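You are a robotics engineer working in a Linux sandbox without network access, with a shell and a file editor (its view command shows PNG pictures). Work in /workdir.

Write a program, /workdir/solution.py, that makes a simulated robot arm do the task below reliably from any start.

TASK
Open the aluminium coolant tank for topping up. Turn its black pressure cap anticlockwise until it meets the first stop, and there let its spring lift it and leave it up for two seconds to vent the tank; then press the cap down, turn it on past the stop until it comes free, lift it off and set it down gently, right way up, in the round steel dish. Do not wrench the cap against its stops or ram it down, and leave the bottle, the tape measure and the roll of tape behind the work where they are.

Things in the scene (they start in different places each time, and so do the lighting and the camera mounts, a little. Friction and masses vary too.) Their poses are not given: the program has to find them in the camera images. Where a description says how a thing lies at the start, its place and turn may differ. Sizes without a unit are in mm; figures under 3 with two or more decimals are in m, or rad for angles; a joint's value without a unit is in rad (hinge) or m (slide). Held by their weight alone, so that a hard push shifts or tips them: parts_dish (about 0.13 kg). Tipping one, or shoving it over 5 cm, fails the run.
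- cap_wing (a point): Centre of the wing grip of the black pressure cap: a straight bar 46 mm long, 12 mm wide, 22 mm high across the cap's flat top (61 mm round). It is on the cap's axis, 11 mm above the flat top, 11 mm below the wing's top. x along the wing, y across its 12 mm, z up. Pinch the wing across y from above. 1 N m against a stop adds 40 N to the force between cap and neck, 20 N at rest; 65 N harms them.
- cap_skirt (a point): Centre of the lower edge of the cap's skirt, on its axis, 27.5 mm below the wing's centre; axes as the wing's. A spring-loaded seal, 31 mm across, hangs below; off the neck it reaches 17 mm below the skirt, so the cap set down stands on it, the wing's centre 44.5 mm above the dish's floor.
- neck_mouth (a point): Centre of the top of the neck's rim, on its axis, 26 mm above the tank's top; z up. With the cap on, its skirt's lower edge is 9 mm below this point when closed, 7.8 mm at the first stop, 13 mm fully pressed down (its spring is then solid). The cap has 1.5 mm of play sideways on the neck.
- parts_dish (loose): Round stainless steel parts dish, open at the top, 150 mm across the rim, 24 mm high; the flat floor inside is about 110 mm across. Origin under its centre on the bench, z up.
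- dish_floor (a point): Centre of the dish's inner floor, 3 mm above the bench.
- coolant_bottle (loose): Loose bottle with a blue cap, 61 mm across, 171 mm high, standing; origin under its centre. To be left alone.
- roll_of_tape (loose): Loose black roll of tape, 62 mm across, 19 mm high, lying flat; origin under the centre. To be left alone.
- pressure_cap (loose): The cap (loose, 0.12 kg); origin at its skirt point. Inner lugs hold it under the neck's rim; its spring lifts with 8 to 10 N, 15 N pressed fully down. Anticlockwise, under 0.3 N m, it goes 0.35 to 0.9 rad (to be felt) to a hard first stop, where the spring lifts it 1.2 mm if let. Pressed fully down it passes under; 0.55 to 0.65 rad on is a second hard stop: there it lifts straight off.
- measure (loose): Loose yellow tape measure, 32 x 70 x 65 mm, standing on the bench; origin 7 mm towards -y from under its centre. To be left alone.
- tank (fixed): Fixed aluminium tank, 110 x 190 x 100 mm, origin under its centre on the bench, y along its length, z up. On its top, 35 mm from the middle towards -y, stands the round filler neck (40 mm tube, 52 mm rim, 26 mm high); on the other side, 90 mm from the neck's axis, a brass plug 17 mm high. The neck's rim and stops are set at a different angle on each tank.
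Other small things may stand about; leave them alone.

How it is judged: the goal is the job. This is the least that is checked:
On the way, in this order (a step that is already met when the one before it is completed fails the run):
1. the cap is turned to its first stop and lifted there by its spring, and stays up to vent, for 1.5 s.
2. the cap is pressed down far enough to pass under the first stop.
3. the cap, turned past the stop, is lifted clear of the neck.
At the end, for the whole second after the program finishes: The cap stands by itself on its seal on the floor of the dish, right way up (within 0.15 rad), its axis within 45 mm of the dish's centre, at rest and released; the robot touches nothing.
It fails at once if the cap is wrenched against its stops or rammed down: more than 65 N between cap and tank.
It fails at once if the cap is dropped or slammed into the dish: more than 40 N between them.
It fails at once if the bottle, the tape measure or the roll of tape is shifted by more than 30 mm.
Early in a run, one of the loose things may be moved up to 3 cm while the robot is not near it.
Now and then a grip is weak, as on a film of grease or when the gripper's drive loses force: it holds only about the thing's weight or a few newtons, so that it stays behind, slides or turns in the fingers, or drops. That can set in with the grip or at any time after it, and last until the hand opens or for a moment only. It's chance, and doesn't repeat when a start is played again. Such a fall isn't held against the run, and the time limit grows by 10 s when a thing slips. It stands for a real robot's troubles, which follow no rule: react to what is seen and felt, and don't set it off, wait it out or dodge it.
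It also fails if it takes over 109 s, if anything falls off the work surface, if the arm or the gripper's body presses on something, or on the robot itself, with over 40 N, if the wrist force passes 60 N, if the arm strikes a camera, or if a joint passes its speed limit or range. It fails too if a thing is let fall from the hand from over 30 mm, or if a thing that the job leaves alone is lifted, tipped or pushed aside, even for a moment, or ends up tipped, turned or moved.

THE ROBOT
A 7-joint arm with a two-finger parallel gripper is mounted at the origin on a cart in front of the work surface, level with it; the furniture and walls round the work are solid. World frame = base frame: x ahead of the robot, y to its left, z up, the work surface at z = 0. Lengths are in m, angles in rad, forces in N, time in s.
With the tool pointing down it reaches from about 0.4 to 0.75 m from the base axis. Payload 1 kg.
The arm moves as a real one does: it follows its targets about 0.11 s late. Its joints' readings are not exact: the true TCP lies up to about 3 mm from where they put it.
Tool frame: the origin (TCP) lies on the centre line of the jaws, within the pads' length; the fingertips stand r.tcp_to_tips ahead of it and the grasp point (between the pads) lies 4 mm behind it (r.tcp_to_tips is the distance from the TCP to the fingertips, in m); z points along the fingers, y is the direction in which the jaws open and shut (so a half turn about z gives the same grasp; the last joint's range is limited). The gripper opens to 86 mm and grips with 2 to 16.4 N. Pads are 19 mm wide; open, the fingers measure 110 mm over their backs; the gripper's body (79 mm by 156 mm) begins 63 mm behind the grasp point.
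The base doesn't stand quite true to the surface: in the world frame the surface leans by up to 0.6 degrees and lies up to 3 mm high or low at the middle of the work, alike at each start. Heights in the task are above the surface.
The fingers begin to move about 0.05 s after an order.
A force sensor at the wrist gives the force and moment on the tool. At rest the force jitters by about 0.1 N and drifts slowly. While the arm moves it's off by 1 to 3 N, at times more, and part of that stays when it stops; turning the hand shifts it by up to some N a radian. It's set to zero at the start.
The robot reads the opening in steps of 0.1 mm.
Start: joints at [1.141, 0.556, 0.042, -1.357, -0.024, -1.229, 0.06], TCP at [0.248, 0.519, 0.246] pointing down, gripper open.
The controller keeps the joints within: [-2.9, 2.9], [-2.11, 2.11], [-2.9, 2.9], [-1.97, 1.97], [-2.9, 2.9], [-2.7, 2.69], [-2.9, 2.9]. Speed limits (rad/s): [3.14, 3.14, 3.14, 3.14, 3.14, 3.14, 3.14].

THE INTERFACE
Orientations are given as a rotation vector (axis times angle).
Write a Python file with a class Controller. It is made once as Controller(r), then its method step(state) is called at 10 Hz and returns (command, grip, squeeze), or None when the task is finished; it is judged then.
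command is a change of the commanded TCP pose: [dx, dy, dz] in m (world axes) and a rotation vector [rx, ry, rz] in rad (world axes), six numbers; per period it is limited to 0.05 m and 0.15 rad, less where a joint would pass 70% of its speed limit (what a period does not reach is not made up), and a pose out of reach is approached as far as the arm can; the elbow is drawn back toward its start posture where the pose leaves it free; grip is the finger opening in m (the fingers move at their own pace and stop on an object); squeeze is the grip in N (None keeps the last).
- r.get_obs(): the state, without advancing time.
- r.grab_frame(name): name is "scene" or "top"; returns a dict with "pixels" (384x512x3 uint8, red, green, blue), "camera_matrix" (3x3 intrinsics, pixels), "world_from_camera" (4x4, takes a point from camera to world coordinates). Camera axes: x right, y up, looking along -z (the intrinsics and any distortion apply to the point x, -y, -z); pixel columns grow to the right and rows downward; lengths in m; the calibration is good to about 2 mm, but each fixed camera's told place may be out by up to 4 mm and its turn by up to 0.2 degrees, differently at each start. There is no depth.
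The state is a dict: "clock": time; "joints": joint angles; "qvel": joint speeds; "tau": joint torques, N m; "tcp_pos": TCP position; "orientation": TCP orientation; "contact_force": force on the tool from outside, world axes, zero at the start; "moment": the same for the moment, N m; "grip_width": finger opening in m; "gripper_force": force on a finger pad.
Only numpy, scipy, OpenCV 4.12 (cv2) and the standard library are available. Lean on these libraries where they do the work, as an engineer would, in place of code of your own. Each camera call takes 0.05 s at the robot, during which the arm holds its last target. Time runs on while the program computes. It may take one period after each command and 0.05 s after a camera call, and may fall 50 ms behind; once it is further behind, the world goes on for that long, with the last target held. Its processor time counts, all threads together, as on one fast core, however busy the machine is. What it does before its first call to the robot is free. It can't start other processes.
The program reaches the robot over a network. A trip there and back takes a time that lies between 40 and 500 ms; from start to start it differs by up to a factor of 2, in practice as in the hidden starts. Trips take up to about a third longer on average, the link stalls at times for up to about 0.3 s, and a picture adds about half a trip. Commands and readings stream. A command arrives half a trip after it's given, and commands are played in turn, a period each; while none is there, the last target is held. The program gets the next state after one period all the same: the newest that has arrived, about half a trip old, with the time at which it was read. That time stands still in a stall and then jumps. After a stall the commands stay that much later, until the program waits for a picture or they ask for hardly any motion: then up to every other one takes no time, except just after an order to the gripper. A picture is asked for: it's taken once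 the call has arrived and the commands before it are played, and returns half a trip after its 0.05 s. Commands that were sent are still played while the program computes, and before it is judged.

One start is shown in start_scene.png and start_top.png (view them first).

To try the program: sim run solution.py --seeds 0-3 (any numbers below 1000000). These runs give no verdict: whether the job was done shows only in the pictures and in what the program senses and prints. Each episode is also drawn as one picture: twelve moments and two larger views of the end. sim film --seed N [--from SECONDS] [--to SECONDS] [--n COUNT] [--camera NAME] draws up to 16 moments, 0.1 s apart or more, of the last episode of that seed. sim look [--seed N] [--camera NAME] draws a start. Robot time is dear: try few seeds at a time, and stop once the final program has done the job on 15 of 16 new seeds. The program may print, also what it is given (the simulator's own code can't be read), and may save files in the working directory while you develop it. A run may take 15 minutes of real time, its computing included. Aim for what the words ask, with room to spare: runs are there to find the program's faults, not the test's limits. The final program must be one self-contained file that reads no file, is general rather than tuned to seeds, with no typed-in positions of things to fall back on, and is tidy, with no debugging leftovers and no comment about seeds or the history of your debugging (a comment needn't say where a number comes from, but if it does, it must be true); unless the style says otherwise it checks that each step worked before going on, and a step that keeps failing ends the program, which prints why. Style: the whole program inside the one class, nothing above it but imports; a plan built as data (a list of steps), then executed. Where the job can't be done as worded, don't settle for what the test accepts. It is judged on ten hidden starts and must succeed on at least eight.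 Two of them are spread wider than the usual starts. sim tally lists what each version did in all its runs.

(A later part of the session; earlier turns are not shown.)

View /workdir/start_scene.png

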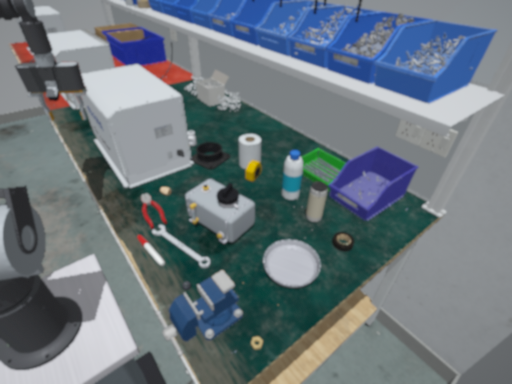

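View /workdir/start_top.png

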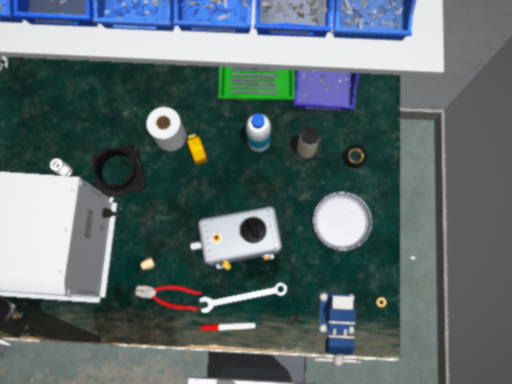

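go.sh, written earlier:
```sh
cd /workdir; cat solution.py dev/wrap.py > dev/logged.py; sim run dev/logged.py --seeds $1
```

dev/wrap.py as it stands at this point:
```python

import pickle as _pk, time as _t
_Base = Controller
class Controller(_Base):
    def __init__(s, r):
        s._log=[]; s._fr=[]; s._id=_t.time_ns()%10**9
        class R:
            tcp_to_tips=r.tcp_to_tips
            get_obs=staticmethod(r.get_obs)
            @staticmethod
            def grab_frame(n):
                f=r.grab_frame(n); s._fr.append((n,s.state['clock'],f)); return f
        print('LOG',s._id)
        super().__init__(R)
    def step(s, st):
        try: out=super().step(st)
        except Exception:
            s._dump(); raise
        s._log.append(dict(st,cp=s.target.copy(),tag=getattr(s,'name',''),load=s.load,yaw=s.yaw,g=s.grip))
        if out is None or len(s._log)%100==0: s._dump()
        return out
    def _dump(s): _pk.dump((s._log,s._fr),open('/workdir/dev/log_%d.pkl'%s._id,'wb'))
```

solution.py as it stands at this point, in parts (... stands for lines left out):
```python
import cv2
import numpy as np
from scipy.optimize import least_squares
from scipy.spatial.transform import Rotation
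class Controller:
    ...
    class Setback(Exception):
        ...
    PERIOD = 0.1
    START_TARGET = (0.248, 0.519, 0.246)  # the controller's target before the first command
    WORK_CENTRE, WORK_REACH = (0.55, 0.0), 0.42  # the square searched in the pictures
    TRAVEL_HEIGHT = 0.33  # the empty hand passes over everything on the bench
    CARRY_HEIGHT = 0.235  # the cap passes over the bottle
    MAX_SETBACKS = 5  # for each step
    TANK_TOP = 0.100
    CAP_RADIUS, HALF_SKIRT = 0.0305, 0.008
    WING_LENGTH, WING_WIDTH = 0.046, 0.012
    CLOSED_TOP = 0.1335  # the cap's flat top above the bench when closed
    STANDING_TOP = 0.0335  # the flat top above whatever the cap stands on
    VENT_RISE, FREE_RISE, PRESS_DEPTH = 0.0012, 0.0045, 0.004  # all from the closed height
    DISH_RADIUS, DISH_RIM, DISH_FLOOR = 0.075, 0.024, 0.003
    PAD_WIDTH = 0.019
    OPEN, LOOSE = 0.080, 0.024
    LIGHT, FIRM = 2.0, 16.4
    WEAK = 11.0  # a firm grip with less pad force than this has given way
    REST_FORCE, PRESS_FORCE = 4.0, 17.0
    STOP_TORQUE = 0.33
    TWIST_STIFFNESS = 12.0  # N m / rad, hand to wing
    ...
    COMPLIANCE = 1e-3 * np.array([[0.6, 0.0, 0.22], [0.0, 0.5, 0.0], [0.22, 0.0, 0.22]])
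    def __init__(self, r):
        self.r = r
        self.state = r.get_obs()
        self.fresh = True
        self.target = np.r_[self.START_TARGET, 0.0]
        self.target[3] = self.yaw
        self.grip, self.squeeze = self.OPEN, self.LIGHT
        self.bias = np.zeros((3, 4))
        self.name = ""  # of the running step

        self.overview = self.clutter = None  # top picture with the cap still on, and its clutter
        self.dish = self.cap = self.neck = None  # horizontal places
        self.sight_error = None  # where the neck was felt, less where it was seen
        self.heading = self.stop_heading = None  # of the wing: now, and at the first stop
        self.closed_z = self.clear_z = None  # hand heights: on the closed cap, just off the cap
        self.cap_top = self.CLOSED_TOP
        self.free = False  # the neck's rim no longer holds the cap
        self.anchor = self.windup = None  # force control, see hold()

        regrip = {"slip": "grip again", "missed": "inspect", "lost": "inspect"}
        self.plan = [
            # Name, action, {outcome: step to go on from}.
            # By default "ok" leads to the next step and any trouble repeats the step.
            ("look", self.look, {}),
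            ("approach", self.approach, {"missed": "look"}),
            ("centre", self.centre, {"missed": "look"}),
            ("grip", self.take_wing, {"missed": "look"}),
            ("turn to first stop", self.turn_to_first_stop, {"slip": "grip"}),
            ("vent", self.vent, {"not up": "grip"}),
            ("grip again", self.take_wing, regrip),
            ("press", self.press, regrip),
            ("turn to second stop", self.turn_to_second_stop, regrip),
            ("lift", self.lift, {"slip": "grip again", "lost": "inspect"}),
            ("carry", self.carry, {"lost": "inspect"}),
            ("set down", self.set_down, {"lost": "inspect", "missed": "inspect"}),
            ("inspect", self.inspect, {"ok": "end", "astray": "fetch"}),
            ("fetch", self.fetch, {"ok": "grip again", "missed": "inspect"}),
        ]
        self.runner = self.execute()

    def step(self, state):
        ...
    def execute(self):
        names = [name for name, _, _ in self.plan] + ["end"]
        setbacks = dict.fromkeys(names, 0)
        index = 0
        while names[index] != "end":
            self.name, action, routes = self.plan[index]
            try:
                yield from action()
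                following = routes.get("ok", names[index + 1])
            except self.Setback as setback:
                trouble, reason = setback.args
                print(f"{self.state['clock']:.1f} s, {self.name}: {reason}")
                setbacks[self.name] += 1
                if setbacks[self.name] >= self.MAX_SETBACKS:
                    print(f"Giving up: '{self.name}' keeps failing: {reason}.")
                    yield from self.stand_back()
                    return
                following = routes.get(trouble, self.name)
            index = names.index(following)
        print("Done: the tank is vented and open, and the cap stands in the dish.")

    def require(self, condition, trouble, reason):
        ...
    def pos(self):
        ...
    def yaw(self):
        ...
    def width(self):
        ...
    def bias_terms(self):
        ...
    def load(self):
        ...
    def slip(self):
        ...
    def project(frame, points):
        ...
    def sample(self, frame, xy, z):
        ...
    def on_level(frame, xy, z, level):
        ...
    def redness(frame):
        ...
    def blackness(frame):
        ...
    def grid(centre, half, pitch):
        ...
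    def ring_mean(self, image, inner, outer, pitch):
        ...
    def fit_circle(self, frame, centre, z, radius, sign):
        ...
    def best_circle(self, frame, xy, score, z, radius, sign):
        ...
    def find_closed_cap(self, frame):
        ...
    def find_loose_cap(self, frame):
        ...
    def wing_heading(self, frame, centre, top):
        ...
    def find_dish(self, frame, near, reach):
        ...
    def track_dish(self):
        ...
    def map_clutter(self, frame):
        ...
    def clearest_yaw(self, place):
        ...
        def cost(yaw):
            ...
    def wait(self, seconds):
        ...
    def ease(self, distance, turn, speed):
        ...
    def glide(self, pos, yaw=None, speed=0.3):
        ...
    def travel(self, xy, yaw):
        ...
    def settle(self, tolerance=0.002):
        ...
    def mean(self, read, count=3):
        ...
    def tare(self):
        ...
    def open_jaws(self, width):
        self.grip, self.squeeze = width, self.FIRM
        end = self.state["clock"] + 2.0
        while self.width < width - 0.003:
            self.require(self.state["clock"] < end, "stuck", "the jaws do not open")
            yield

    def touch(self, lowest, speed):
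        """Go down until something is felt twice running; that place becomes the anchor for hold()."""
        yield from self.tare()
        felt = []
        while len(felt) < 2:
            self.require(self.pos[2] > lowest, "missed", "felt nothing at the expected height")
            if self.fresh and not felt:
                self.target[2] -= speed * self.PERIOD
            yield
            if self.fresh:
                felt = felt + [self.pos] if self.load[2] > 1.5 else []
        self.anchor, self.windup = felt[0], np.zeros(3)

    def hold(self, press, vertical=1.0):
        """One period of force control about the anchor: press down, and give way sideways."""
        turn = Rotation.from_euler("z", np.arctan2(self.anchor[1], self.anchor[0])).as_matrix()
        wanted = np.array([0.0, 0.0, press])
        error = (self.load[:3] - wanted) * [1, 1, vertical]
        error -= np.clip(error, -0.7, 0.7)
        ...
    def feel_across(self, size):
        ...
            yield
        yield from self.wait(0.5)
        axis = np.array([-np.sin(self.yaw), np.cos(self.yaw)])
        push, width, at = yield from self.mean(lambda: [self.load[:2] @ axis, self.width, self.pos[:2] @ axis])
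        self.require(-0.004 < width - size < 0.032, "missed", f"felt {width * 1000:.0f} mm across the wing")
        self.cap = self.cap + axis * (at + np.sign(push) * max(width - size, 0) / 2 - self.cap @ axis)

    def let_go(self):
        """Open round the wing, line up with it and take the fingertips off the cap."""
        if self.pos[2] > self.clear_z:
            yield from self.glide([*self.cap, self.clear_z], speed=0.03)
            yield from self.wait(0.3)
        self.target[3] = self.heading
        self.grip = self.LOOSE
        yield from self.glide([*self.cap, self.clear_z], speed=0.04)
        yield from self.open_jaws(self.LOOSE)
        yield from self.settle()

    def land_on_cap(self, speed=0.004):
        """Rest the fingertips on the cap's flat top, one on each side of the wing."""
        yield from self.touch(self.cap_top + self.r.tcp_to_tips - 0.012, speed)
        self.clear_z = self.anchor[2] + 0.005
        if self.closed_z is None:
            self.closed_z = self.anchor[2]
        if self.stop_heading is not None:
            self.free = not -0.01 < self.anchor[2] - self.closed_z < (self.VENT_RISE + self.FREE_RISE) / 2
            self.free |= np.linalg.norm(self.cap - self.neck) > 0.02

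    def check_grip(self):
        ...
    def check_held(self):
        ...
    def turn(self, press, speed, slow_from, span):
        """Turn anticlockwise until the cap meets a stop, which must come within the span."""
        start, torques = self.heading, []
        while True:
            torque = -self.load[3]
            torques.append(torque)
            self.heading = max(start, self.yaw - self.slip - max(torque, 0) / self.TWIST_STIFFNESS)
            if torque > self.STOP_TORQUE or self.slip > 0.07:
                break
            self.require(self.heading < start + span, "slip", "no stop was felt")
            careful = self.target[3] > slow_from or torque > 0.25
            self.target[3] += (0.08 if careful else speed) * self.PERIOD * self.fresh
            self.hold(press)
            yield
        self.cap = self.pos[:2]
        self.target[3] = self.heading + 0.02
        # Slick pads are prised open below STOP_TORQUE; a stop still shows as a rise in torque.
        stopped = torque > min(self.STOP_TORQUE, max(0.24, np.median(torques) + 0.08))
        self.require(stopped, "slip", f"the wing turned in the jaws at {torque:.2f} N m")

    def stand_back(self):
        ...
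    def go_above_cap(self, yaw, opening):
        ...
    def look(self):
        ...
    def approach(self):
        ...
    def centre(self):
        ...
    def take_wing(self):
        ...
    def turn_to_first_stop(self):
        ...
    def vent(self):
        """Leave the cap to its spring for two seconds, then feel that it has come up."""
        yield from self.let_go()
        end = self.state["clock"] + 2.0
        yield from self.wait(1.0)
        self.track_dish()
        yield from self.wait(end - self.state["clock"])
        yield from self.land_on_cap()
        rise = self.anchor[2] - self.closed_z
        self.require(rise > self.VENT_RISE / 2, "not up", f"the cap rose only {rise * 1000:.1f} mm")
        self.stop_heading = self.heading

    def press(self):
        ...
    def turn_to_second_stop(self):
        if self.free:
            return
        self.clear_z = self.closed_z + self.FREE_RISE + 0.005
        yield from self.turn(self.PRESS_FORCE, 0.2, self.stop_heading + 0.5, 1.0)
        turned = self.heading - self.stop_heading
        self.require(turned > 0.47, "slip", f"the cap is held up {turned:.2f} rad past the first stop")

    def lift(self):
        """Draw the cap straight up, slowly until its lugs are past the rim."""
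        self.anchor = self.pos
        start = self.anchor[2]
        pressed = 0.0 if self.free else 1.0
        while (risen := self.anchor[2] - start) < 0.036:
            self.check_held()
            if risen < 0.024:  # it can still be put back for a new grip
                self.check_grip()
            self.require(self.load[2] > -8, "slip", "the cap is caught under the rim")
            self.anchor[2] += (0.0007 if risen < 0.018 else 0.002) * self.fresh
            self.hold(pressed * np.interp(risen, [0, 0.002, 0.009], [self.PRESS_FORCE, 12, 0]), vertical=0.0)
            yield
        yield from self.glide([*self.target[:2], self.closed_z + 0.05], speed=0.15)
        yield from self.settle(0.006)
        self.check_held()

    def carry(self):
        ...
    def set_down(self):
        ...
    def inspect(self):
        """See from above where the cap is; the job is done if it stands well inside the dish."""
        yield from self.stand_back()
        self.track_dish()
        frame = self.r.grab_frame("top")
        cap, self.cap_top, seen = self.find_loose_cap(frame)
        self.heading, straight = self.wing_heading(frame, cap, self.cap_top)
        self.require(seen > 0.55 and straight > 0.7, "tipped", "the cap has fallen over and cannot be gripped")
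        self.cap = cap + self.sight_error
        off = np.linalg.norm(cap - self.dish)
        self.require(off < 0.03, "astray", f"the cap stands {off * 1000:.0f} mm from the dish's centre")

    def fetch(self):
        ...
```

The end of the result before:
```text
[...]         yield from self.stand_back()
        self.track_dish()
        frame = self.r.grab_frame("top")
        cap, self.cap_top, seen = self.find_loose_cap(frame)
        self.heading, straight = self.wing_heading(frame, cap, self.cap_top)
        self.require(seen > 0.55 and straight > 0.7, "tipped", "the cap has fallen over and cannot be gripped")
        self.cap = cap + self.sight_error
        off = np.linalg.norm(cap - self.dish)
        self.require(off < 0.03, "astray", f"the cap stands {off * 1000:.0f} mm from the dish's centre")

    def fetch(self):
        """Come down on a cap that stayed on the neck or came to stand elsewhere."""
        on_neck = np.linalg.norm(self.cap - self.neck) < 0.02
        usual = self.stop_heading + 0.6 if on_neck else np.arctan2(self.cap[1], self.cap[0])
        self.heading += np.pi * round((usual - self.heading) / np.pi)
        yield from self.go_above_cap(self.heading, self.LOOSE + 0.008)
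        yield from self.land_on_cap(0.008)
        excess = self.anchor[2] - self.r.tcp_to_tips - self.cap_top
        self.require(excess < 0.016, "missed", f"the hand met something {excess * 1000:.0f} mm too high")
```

```bash
cd /workdir; python3 - <<'E'
s=open('solution.py').read()
def rep(a,b):
    global s
    assert s.count(a)==1,(a,s.count(a))
    s=s.replace(a,b)
def between(a,b,new):
    global s
    i=s.index(a);j=s.index(b,i) if b else len(s)
    s=s[:i]+new+s[j:]
rep('        self.name = ""  # of the running step\n','')
s=s.replace('self.name','name').replace("names = [name for name, _, _ in self.plan]","names = [step[0] for step in self.plan]")
between("    def touch","    def hold",'''    def touch(self, lowest, speed):
        """Go down until a force is felt and grows; that place becomes the anchor for hold()."""
        yield from self.tare()
        felt = []
        while len(felt) < 2 or self.load[2] < 3.0:
            self.require(self.pos[2] > lowest, "missed", "felt nothing at the expected height")
            if self.fresh and self.load[2] < 3.0:
                self.target[2] -= speed * self.PERIOD
            yield
            if self.fresh:
                felt = felt + [self.pos] if self.load[2] > 1.5 else []
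        self.anchor, self.windup = felt[-2], np.zeros(3)

''')
between("    def let_go","    def land_on_cap",'''    def let_go(self):
        """Open and take the fingertips off the cap; only then line up, so as not to drag it back."""
        if self.pos[2] > self.clear_z:
            yield from self.glide([*self.cap, self.clear_z], speed=0.03)
            yield from self.wait(0.3)
        self.grip = self.LOOSE
        yield from self.glide([*self.cap, self.clear_z], speed=0.04)
        yield from self.open_jaws(self.LOOSE)
        yield from self.settle()
        yield from self.glide(self.target[:3], self.heading)

''')
rep("        self.target[3] = self.heading + 0.02\n","")
rep('''rad past the first stop")
''','''rad past the first stop")
        self.require(self.slip < 0.02, "slip", "the wing slid in the jaws at the second stop")
''')
rep('''        self.anchor = self.pos
        start = self.anchor[2]
''','''        self.target[3] = min(self.target[3], self.heading + 0.03)  # ease off the stop
        self.anchor = self.pos
        start = self.anchor[2]
''')
rep('''        self.stop_heading = self.heading
''','''        self.stop_heading = self.heading
        print(f"Vented: the spring lifted the cap {rise * 1000:.1f} mm at the first stop.")
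''')
rep('''mm from the dish's centre")
''','''mm from the dish's centre")
        print(f"The cap stands upright, {off * 1000:.0f} mm from the dish's centre.")
''')
rep('print("Done: the tank is vented and open, and the cap stands in the dish.")','print("Done.")')
open('solution.py','w').write(s)
E
sed -i "s/tag=getattr(s,'name','')/tag=s.runner.gi_frame.f_locals.get('name','') if s.runner.gi_frame else 'end'/" dev/wrap.py; sh dev/go.sh 14-17 | tee dev/out.txt; python3 dev/plot.py $(awk '/LOG/{print $2":12:60"}' dev/out.txt)
```

View /workdir/dev/z.png

```text
seed 14: ran (54.43 s, 0.07 s of it while the program computed)
  peaks (forces smoothed over 0.04 s; joint_speed as a share of its limit): {'wrist_N': 20.29, 'joint_speed': 0.34}
  printed:
    LOG 383036975
    Vented: the spring lifted the cap 1.1 mm at the first stop.
    The cap stands upright, 6 mm from the dish's centre.
    Done.
seed 15: ran (52.78 s)
  peaks (forces smoothed over 0.04 s; joint_speed as a share of its limit): {'wrist_N': 28.03, 'joint_speed': 0.34}
  printed:
    LOG 455243062
    Vented: the spring lifted the cap 1.3 mm at the first stop.
    The cap stands upright, 4 mm from the dish's centre.
    Done.
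seed 16: ran (54.55 s, 0.07 s of it while the program computed)
  peaks (forces smoothed over 0.04 s; joint_speed as a share of its limit): {'wrist_N': 22.18, 'joint_speed': 0.39}
  printed:
    LOG 182859740
    Vented: the spring lifted the cap 1.2 mm at the first stop.
    The cap stands upright, 7 mm from the dish's centre.
    Done.
seed 17: ran (53.71 s, 0.05 s of it while the program computed)
  peaks (forces smoothed over 0.04 s; joint_speed as a share of its limit): {'wrist_N': 23.75, 'joint_speed': 0.34}
  printed:
    LOG 59521947
    Vented: the spring lifted the cap 1.0 mm at the first stop.
    The cap stands upright, 8 mm from the dish's centre.
    Done.
seed 14 drawn, picture: /workdir/pics/film_33_14.png
seed 15 drawn, picture: /workdir/pics/film_33_15.png
seed 16 drawn, picture: /workdir/pics/film_33_16.png
seed 17 drawn, picture: /workdir/pics/film_33_17.png
4 run
```

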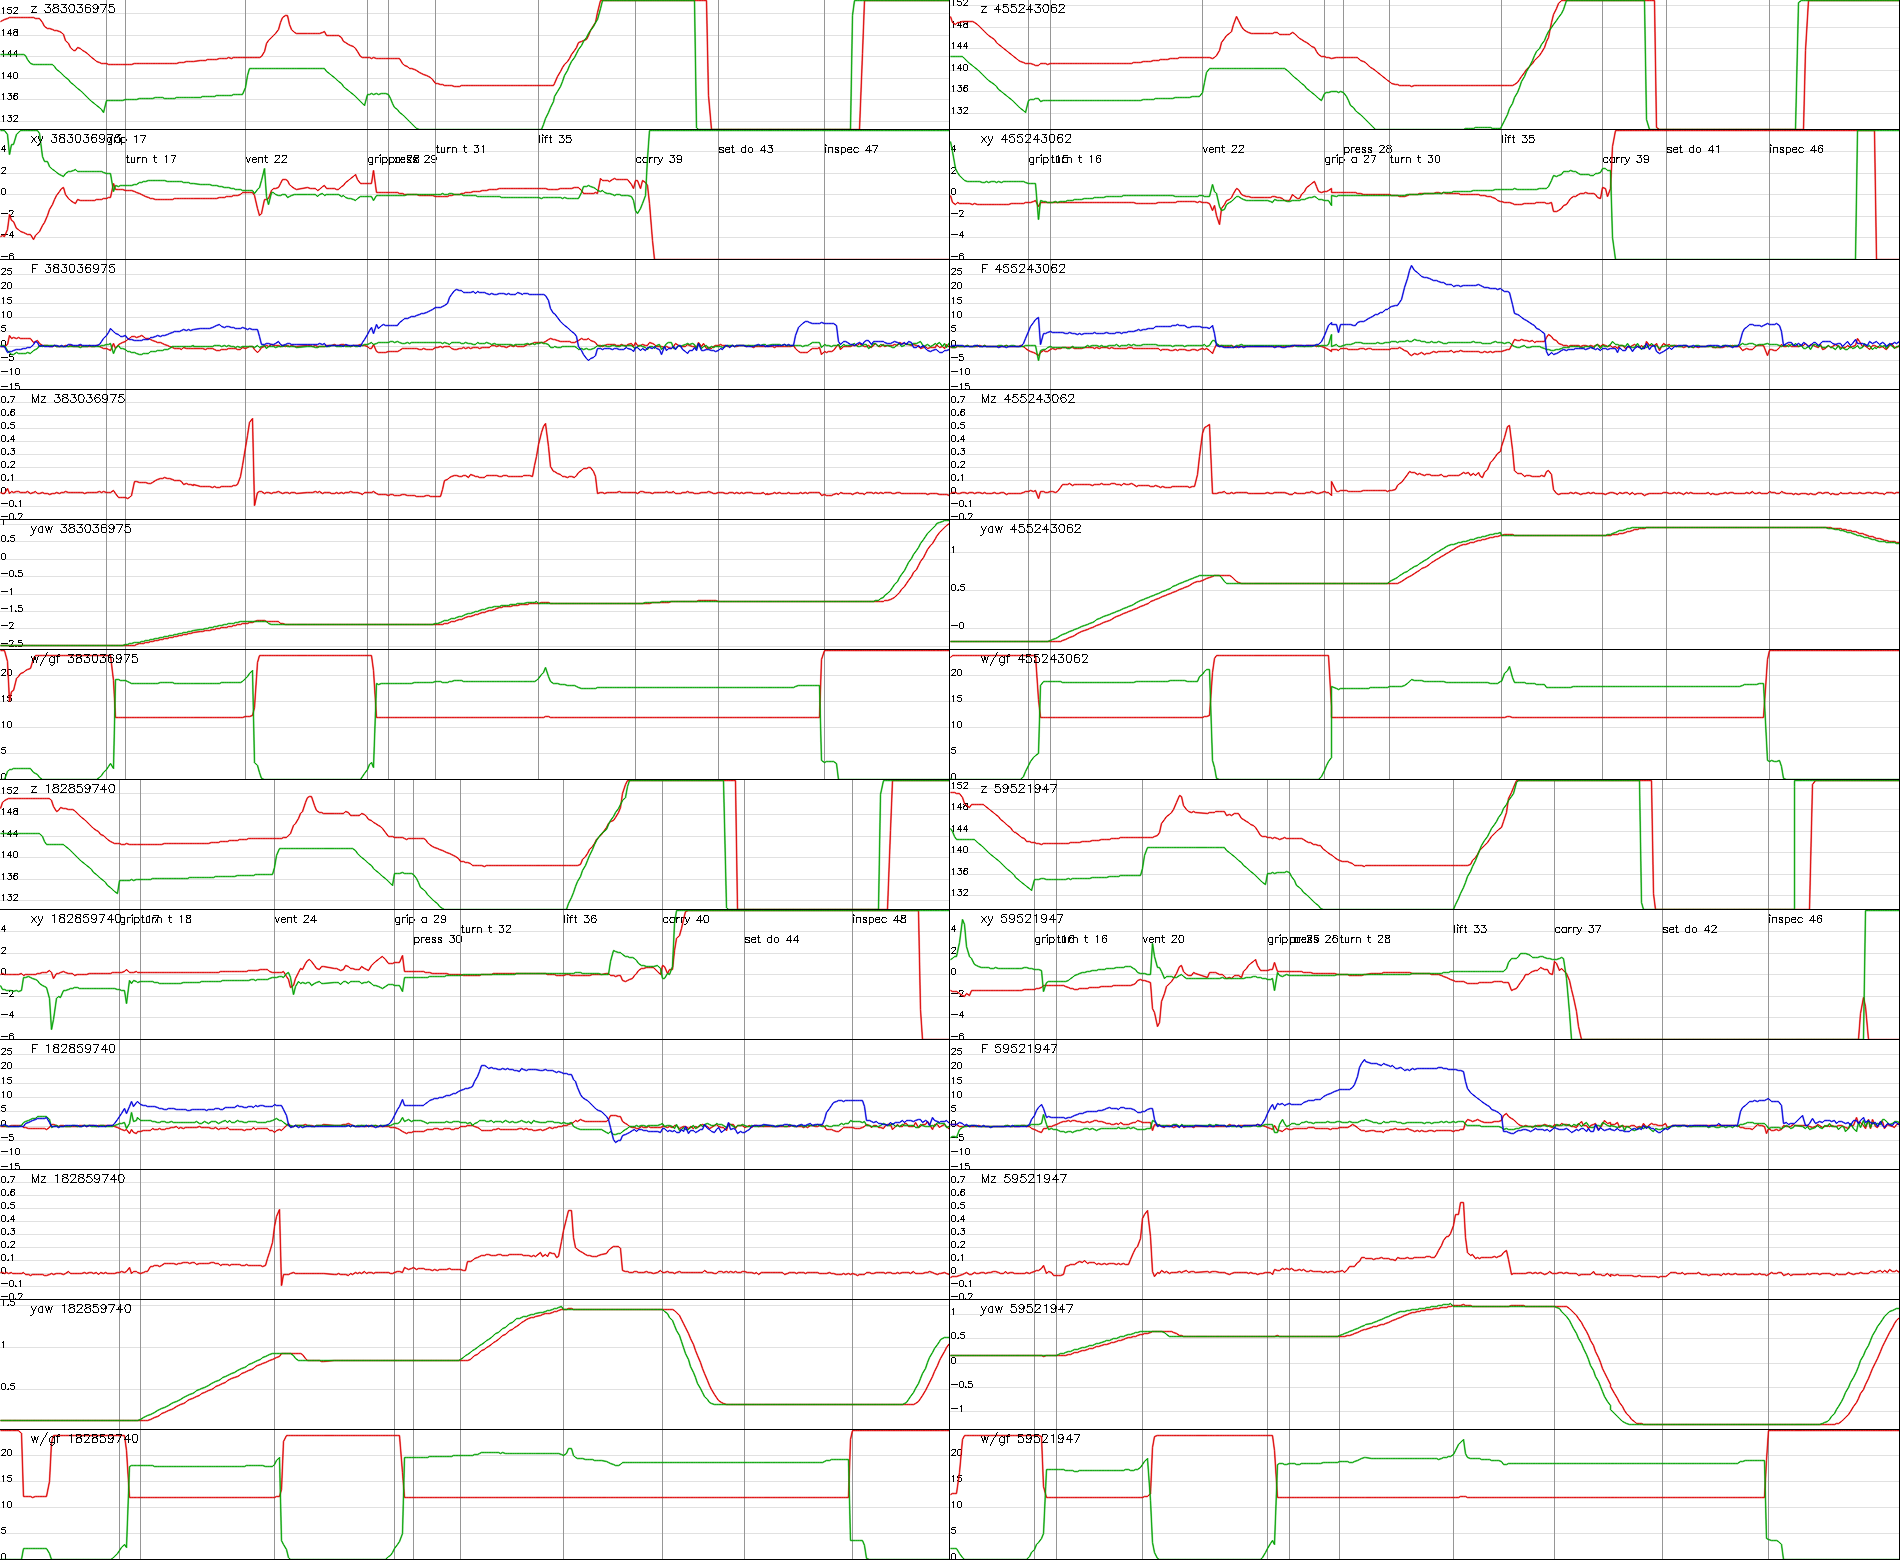

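```bash
cd /workdir; sed -i 's/self.heading + 0.03)  # ease/self.heading + 0.02)  # ease/; s/self.load\[2\] > -8,/self.load[2] > -9,/' solution.py
cat > dev/inj.py <<'E'

_B2 = Controller
class Controller(_B2):
    n=0;m=0;k=0
    def turn_to_second_stop(s):
        s.k+=1
        yield from super().turn_to_second_stop()
        s.require(s.k>1,'slip','INJECTED slide at second stop')
    def lift(s):
        s.n+=1
        for i,_ in enumerate(super().lift()):
            if s.n==1 and i==14: s.squeeze=2.0
            yield
    def carry(s):
        s.m+=1;d=s.dish
        if s.m==1: s.dish=d*(1-.12/np.linalg.norm(d))
        yield from super().carry()
        s.dish=d
E
cat solution.py dev/wrap.py dev/inj.py > dev/injected.py; sim run dev/injected.py --seeds 6 | tee dev/out.txt; python3 dev/plot.py $(awk '/LOG/{print $2":26:56 " $2":56:100"}' dev/out.txt)
```

View /workdir/dev/z.png

```text
seed 6: ran (94.07 s)
  peaks (forces smoothed over 0.04 s; joint_speed as a share of its limit): {'wrist_N': 26.63, 'joint_speed': 0.39}
  printed:
    LOG 66284060
    Vented: the spring lifted the cap 1.1 mm at the first stop.
    32.7 s, turn to second stop: INJECTED slide at second stop
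    37.4 s, grip again: the grip has weakened to 7 N
    43.6 s, lift: the grip has weakened to 2 N
    63.9 s, inspect: the cap stands 121 mm from the dish's centre
    The cap stands upright, 1 mm from the dish's centre.
    Done.
seed 6 drawn, picture: /workdir/pics/film_34_6.png
1 run
```

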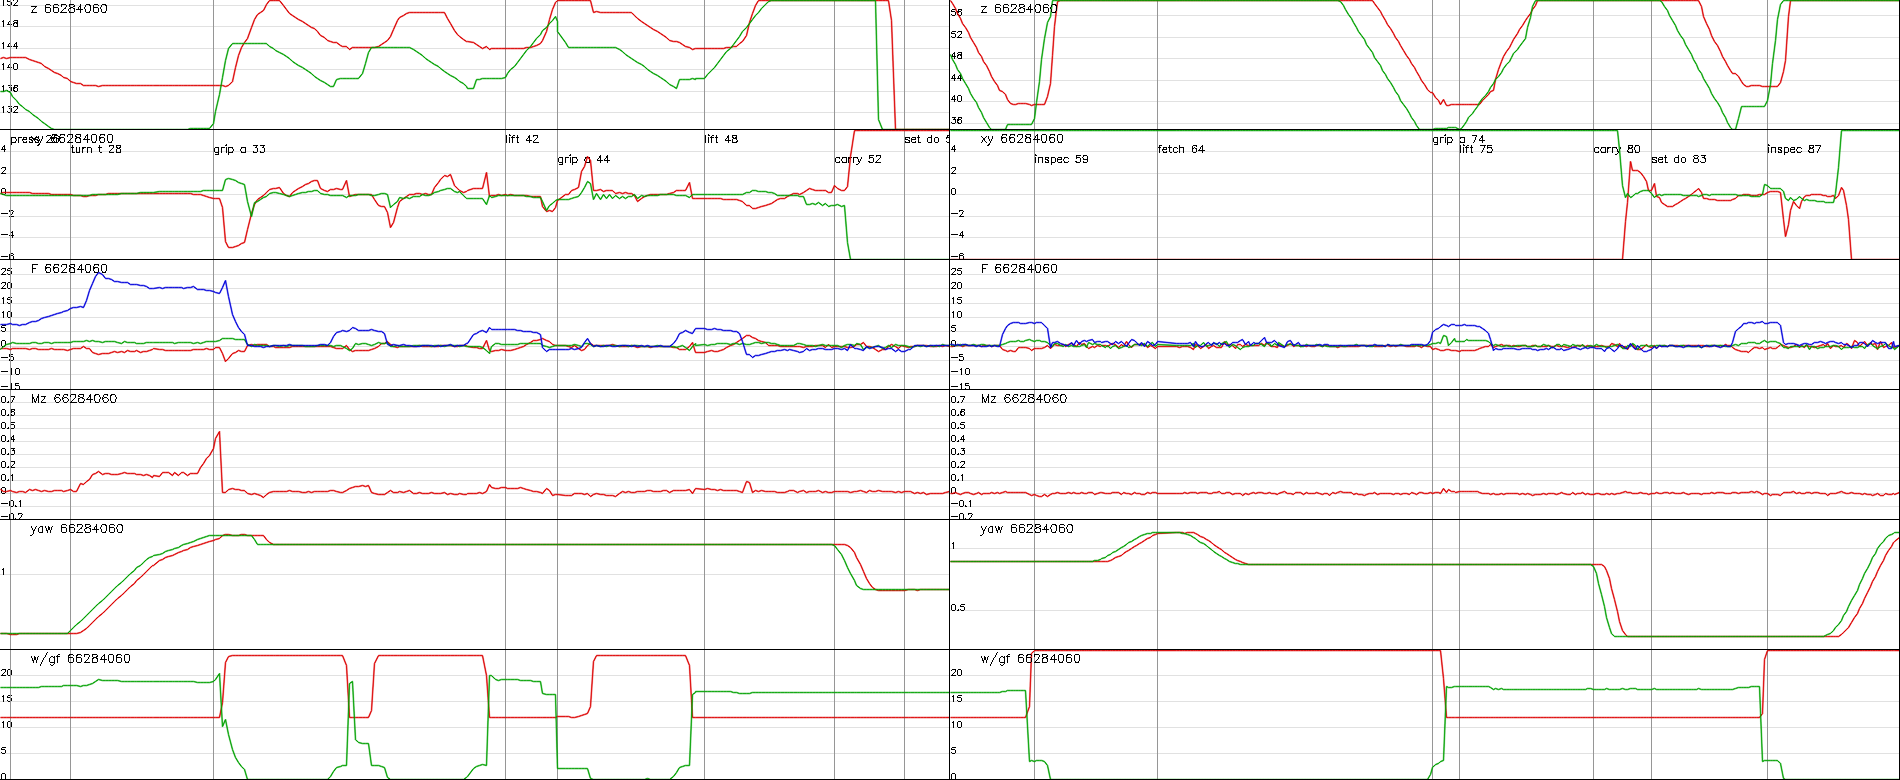

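```bash
cd /workdir; sim run solution.py --seeds 100-107
```

```text
seed 100: ran (50.65 s, 0.06 s of it while the program computed)
  peaks (forces smoothed over 0.04 s; joint_speed as a share of its limit): {'wrist_N': 25.99, 'joint_speed': 0.34}
  printed:
    Vented: the spring lifted the cap 1.2 mm at the first stop.
    The cap stands upright, 10 mm from the dish's centre.
    Done.
seed 101: ran (53.12 s)
  peaks (forces smoothed over 0.04 s; joint_speed as a share of its limit): {'wrist_N': 24.1, 'joint_speed': 0.36}
  printed:
    Vented: the spring lifted the cap 1.2 mm at the first stop.
    The cap stands upright, 2 mm from the dish's centre.
    Done.
seed 102: ran (52.31 s, 0.07 s of it while the program computed)
  peaks (forces smoothed over 0.04 s; joint_speed as a share of its limit): {'wrist_N': 25.37, 'joint_speed': 0.35}
  printed:
    Vented: the spring lifted the cap 1.2 mm at the first stop.
    The cap stands upright, 1 mm from the dish's centre.
    Done.
seed 103: ran (55.18 s, 0.06 s of it while the program computed)
  peaks (forces smoothed over 0.04 s; joint_speed as a share of its limit): {'wrist_N': 24.33, 'joint_speed': 0.32}
  printed:
    Vented: the spring lifted the cap 1.1 mm at the first stop.
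    The cap stands upright, 9 mm from the dish's centre.
    Done.
seed 104: ran (61.31 s)
  peaks (forces smoothed over 0.04 s; joint_speed as a share of its limit): {'wrist_N': 25.12, 'joint_speed': 0.31}
  printed:
    Vented: the spring lifted the cap 1.2 mm at the first stop.
    33.0 s, turn to second stop: the wing turned in the jaws at 0.03 N m
    The cap stands upright, 8 mm from the dish's centre.
    Done.
seed 105: ran (51.81 s)
  peaks (forces smoothed over 0.04 s; joint_speed as a share of its limit): {'wrist_N': 24.0, 'joint_speed': 0.37}
  printed:
    Vented: the spring lifted the cap 1.1 mm at the first stop.
    The cap stands upright, 6 mm from the dish's centre.
    Done.
seed 106: ran (52.7 s, 0.12 s of it while the program computed)
  peaks (forces smoothed over 0.04 s; joint_speed as a share of its limit): {'wrist_N': 24.43, 'joint_speed': 0.33}
  printed:
    Vented: the spring lifted the cap 1.1 mm at the first stop.
    The cap stands upright, 6 mm from the dish's centre.
    Done.
seed 107: ran (60.49 s, 0.07 s of it while the program computed)
  peaks (forces smoothed over 0.04 s; joint_speed as a share of its limit): {'wrist_N': 25.15, 'joint_speed': 0.39}
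  printed:
    24.2 s, turn to first stop: the wing turned in the jaws at 0.19 N m
    Vented: the spring lifted the cap 1.2 mm at the first stop.
    The cap stands upright, 2 mm from the dish's centre.
    Done.
seed 100 drawn, picture: /workdir/pics/film_42_100.png
seed 101 drawn, picture: /workdir/pics/film_42_101.png
seed 102 drawn, picture: /workdir/pics/film_42_102.png
seed 103 drawn, picture: /workdir/pics/film_42_103.png
seed 104 drawn, picture: /workdir/pics/film_42_104.png
seed 105 drawn, picture: /workdir/pics/film_42_105.png
seed 106 drawn, picture: /workdir/pics/film_42_106.png
seed 107 drawn, picture: /workdir/pics/film_42_107.png
8 run
```

```bash
cd /workdir; sim run solution.py --seeds 108-115 | grep -v drawn; sim tally; python3 - <<'E'
import cv2,glob,numpy as np
im=[cv2.imread(sorted(glob.glob(f'pics/film_*_{s}.png'))[-1]) for s in range(100,116)]
for n,sl in(('a',np.s_[740:1040,110:500]),('b',np.s_[790:1090,740:1130])):
    t=[cv2.resize(i[sl],None,fx=1.25,fy=1.25,interpolation=2) for i in im]
    cv2.imwrite(f'dev/end_{n}.png',np.vstack([np.hstack(t[k:k+4]) for k in range(0,16,4)]))
E
```

View /workdir/dev/end_b.png

```text
seed 108: ran (56.2 s, 0.14 s of it while the program computed)
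  peaks (forces smoothed over 0.04 s; joint_speed as a share of its limit): {'wrist_N': 24.56, 'joint_speed': 0.32}
  printed:
    Vented: the spring lifted the cap 1.3 mm at the first stop.
    The cap stands upright, 2 mm from the dish's centre.
    Done.
seed 109: ran (55.56 s)
  peaks (forces smoothed over 0.04 s; joint_speed as a share of its limit): {'wrist_N': 24.28, 'joint_speed': 0.32}
  printed:
    Vented: the spring lifted the cap 1.2 mm at the first stop.
    The cap stands upright, 9 mm from the dish's centre.
    Done.
seed 110: ran (57.65 s, 0.09 s of it while the program computed)
  peaks (forces smoothed over 0.04 s; joint_speed as a share of its limit): {'wrist_N': 24.93, 'joint_speed': 0.35}
  printed:
    Vented: the spring lifted the cap 1.1 mm at the first stop.
    50.4 s, inspect: the cap has fallen over and cannot be gripped
    51.6 s, inspect: the cap has fallen over and cannot be gripped
    52.8 s, inspect: the cap has fallen over and cannot be gripped
    53.9 s, inspect: the cap has fallen over and cannot be gripped
    55.0 s, inspect: the cap has fallen over and cannot be gripped
    Giving up: 'inspect' keeps failing: the cap has fallen over and cannot be gripped.
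seed 111: ran (50.96 s, 0.08 s of it while the program computed)
  peaks (forces smoothed over 0.04 s; joint_speed as a share of its limit): {'wrist_N': 25.2, 'joint_speed': 0.45}
  printed:
    Vented: the spring lifted the cap 1.2 mm at the first stop.
    The cap stands upright, 4 mm from the dish's centre.
    Done.
seed 112: ran (52.6 s)
  peaks (forces smoothed over 0.04 s; joint_speed as a share of its limit): {'wrist_N': 24.34, 'joint_speed': 0.36}
  printed:
    Vented: the spring lifted the cap 1.2 mm at the first stop.
    The cap stands upright, 2 mm from the dish's centre.
    Done.
seed 113: ran (58.95 s, 0.07 s of it while the program computed)
  peaks (forces smoothed over 0.04 s; joint_speed as a share of its limit): {'wrist_N': 23.03, 'joint_speed': 0.37}
  printed:
    Vented: the spring lifted the cap 1.2 mm at the first stop.
    29.0 s, grip again: the grip has weakened to 9 N
    The cap stands upright, 5 mm from the dish's centre.
    Done.
seed 114: ran (52.15 s, 0.05 s of it while the program computed)
  peaks (forces smoothed over 0.04 s; joint_speed as a share of its limit): {'wrist_N': 21.97, 'joint_speed': 0.37}
  printed:
    Vented: the spring lifted the cap 1.2 mm at the first stop.
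    The cap stands upright, 9 mm from the dish's centre.
    Done.
seed 115: ran (55.21 s, 0.07 s of it while the program computed)
  peaks (forces smoothed over 0.04 s; joint_speed as a share of its limit): {'wrist_N': 24.11, 'joint_speed': 0.32}
  printed:
    Vented: the spring lifted the cap 1.1 mm at the first stop.
    The cap stands upright, 4 mm from the dish's centre.
    Done.
8 run
version 1, dev/grab.py: 2 runs, on seeds 0-1; peak wrist force 1 N, highest fall 0 mm, largest shift of a thing to be left alone 0 mm
version 2, dev/grab.py: 10 runs, on seeds 2-11; peak wrist force 1 N, highest fall 0 mm, largest shift of a thing to be left alone 0 mm
version 3, dev/exp1.py: 1 runs, on seeds 0; peak wrist force 12 N, highest fall 0 mm, largest shift of a thing to be left alone 0 mm
version 4, dev/logged.py: 2 runs, on seeds 0-1; peak wrist force 33 N, highest fall 0 mm, largest shift of a thing to be left alone 0 mm
version 5, dev/logged.py: 4 runs, on seeds 2-5; peak wrist force 30 N, highest fall 0 mm, largest shift of a thing to be left alone 0 mm
version 6, dev/dropper.py: 4 runs, on seeds 6-9; peak wrist force 29 N, highest fall 120 mm, largest shift of a thing to be left alone 0 mm
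version 7, dev/injected.py: 2 runs, on seeds 6,9; peak wrist force 26 N, highest fall 0 mm, largest shift of a thing to be left alone 0 mm
version 8, dev/logged.py: 4 runs, on seeds 10-13; peak wrist force 28 N, highest fall 0 mm, largest shift of a thing to be left alone 0 mm
version 9, dev/logged.py: 4 runs, on seeds 14-17; peak wrist force 28 N, highest fall 0 mm, largest shift of a thing to be left alone 0 mm
version 10, dev/injected.py: 1 runs, on seeds 6; peak wrist force 27 N, highest fall 0 mm, largest shift of a thing to be left alone 0 mm
version 11, solution.py as it stands: 16 runs, on seeds 100-115; peak wrist force 26 N, highest fall 0 mm, largest shift of a thing to be left alone 0 mm
```

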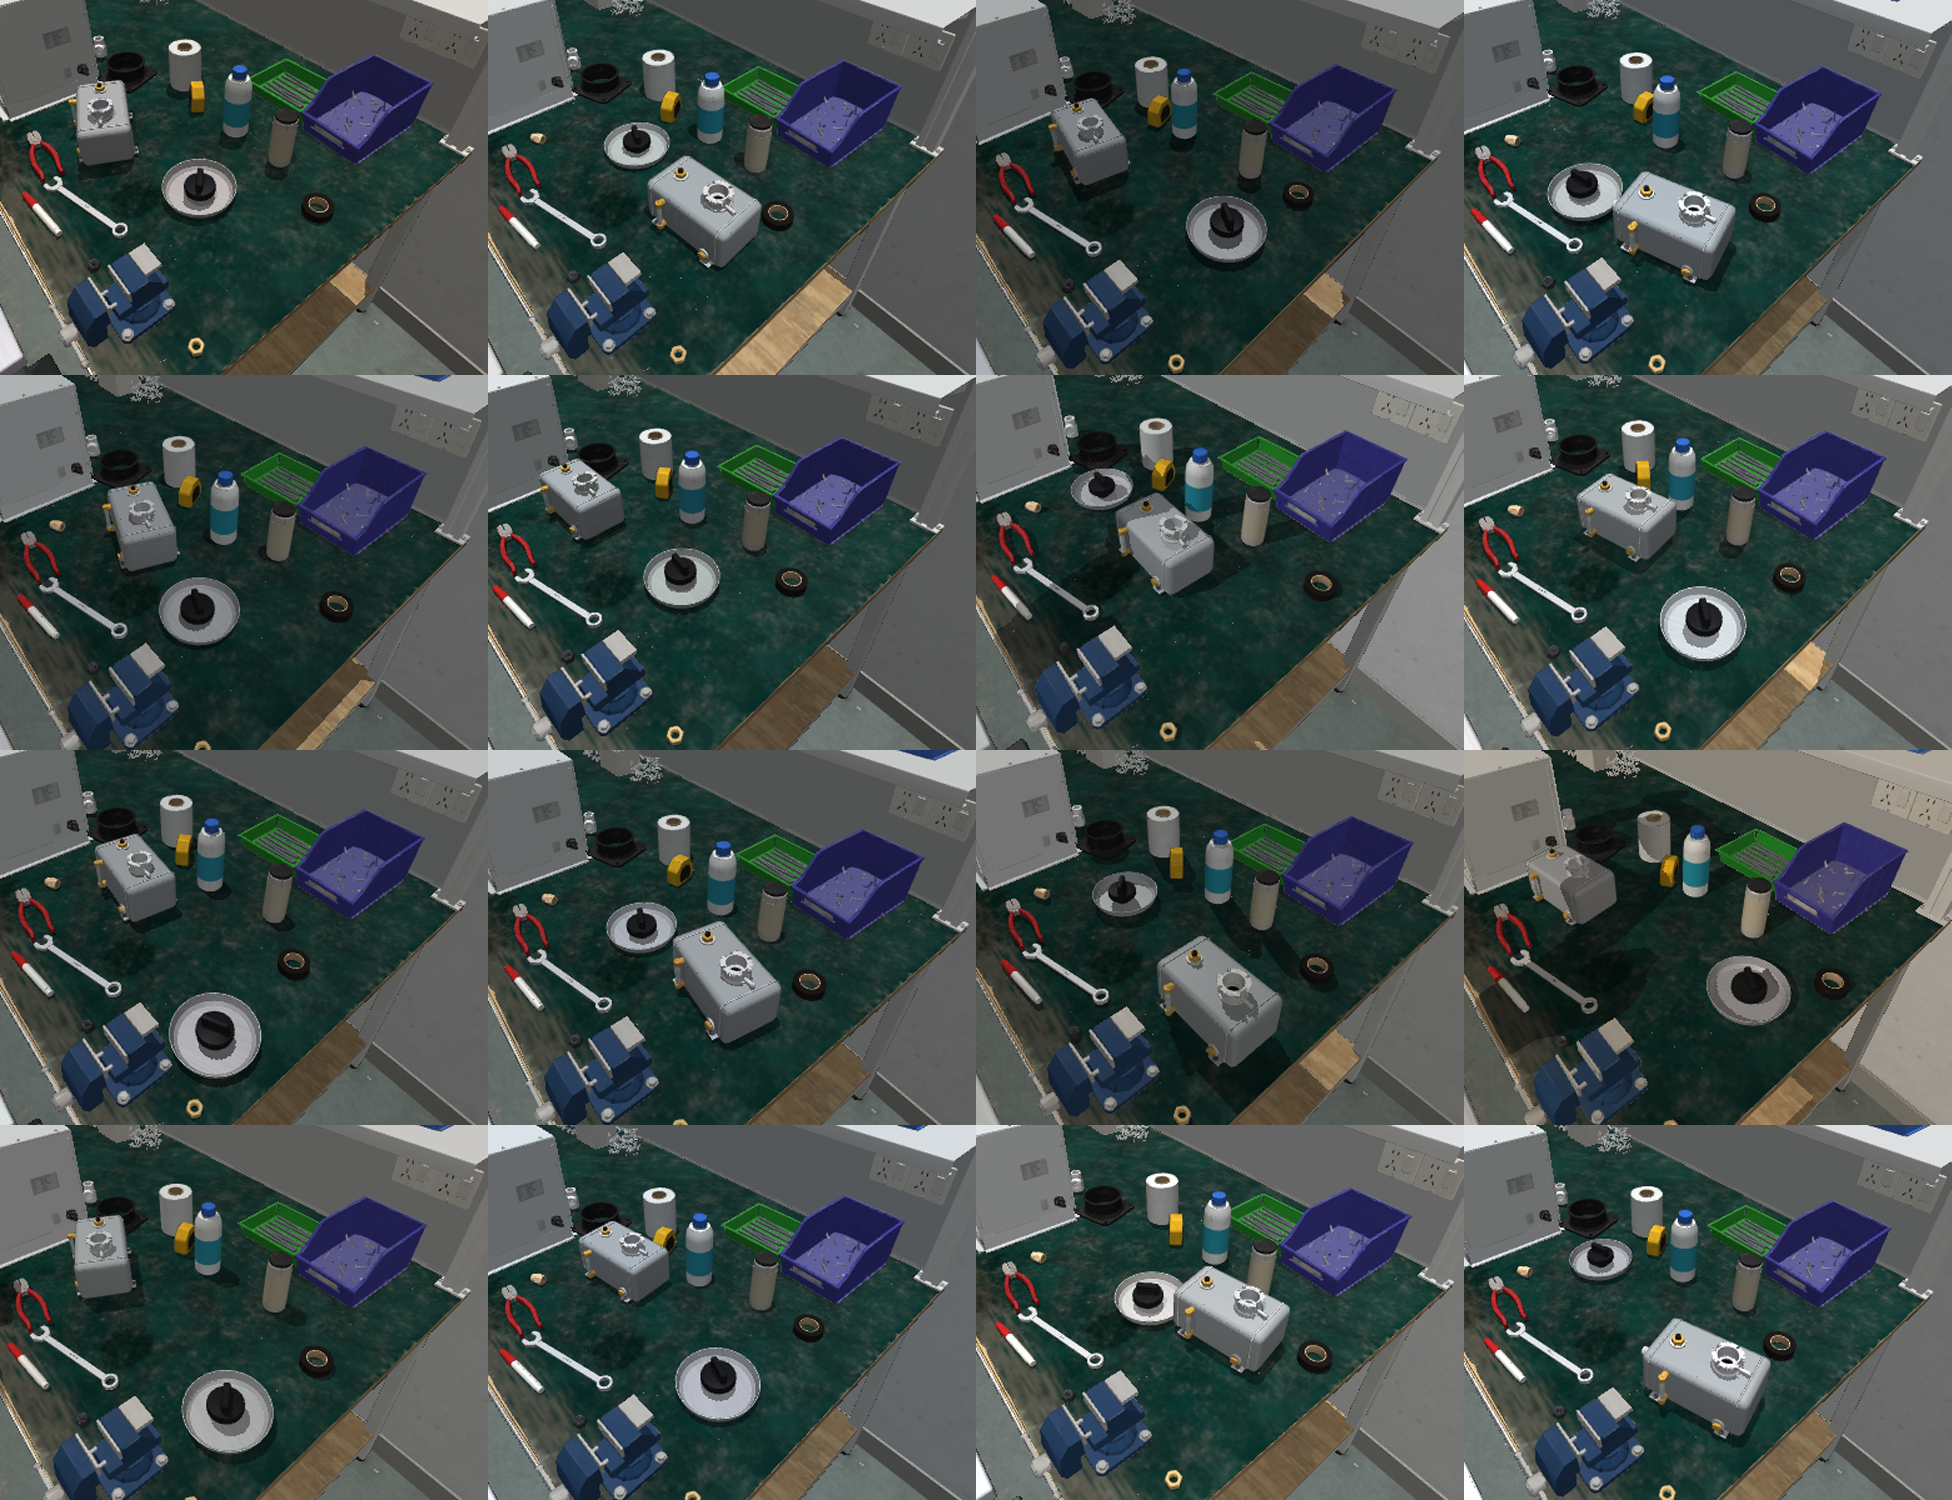

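```bash
cd /workdir; sh dev/go.sh 110 | tee dev/out.txt; sim look --seed 200 --camera top; python3 -c "
import cv2,glob;f=sorted(glob.glob('pics/look_*'))[-1];print(f,cv2.imread(f).shape)"
cat > dev/t3.py <<'E'
import sys,pickle;sys.path[:0]=['.','dev']
from solution import *
i=sys.argv[1];L,F=pickle.load(open(f'dev/log_{i}.pkl','rb'));T=[f[2] for f in F if f[0]=='top']
class R:
    tcp_to_tips=.008
    def get_obs(s): return L[0]
c=Controller(R());c.overview=T[0];c.neck=c.find_closed_cap(T[0])[0];c.sight_error=np.zeros(2);c.dish=c.find_dish(T[-1],c.WORK_CENTRE,.37)[0]
p,top,seen=c.find_loose_cap(T[-1]);print(p,c.dish,top,seen,c.wing_heading(T[-1],p,top),c.fit_circle(c.redness(T[-1]),p,top-.008,.0305,1))
xy=c.grid(c.dish,.1,.0005)[::-1,::-1];f=T[-1]
cv2.imwrite('dev/z.png',np.hstack([T[0]['pixels'],c.sample(f,xy,.0285)[:384],np.dstack([np.clip(c.sample(c.blackness(f),xy,.0285),0,1)*255]*3)[:384]])[...,::-1].astype('uint8'))
E
python3 dev/t3.py $(awk '/LOG/{print $2}' dev/out.txt)
```

View /workdir/dev/z.png

```text
seed 110: ran (52.43 s)
  peaks (forces smoothed over 0.04 s; joint_speed as a share of its limit): {'wrist_N': 24.89, 'joint_speed': 0.35}
  printed:
    LOG 888229290
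    Vented: the spring lifted the cap 1.1 mm at the first stop.
    The cap stands upright, 10 mm from the dish's centre.
    Done.
seed 110 drawn, picture: /workdir/pics/film_51_110.png
1 run
picture: /workdir/pics/look_2.png
pics/look_2.png (384, 512, 3)
[0.55164833 0.1443202 ] [0.56081094 0.14739074] 0.036500000000000005 1.0 (np.float64(0.8632289779222931), np.float64(0.8209490630547378)) (array([0.55207205, 0.14527272]), np.float64(1.0))
```

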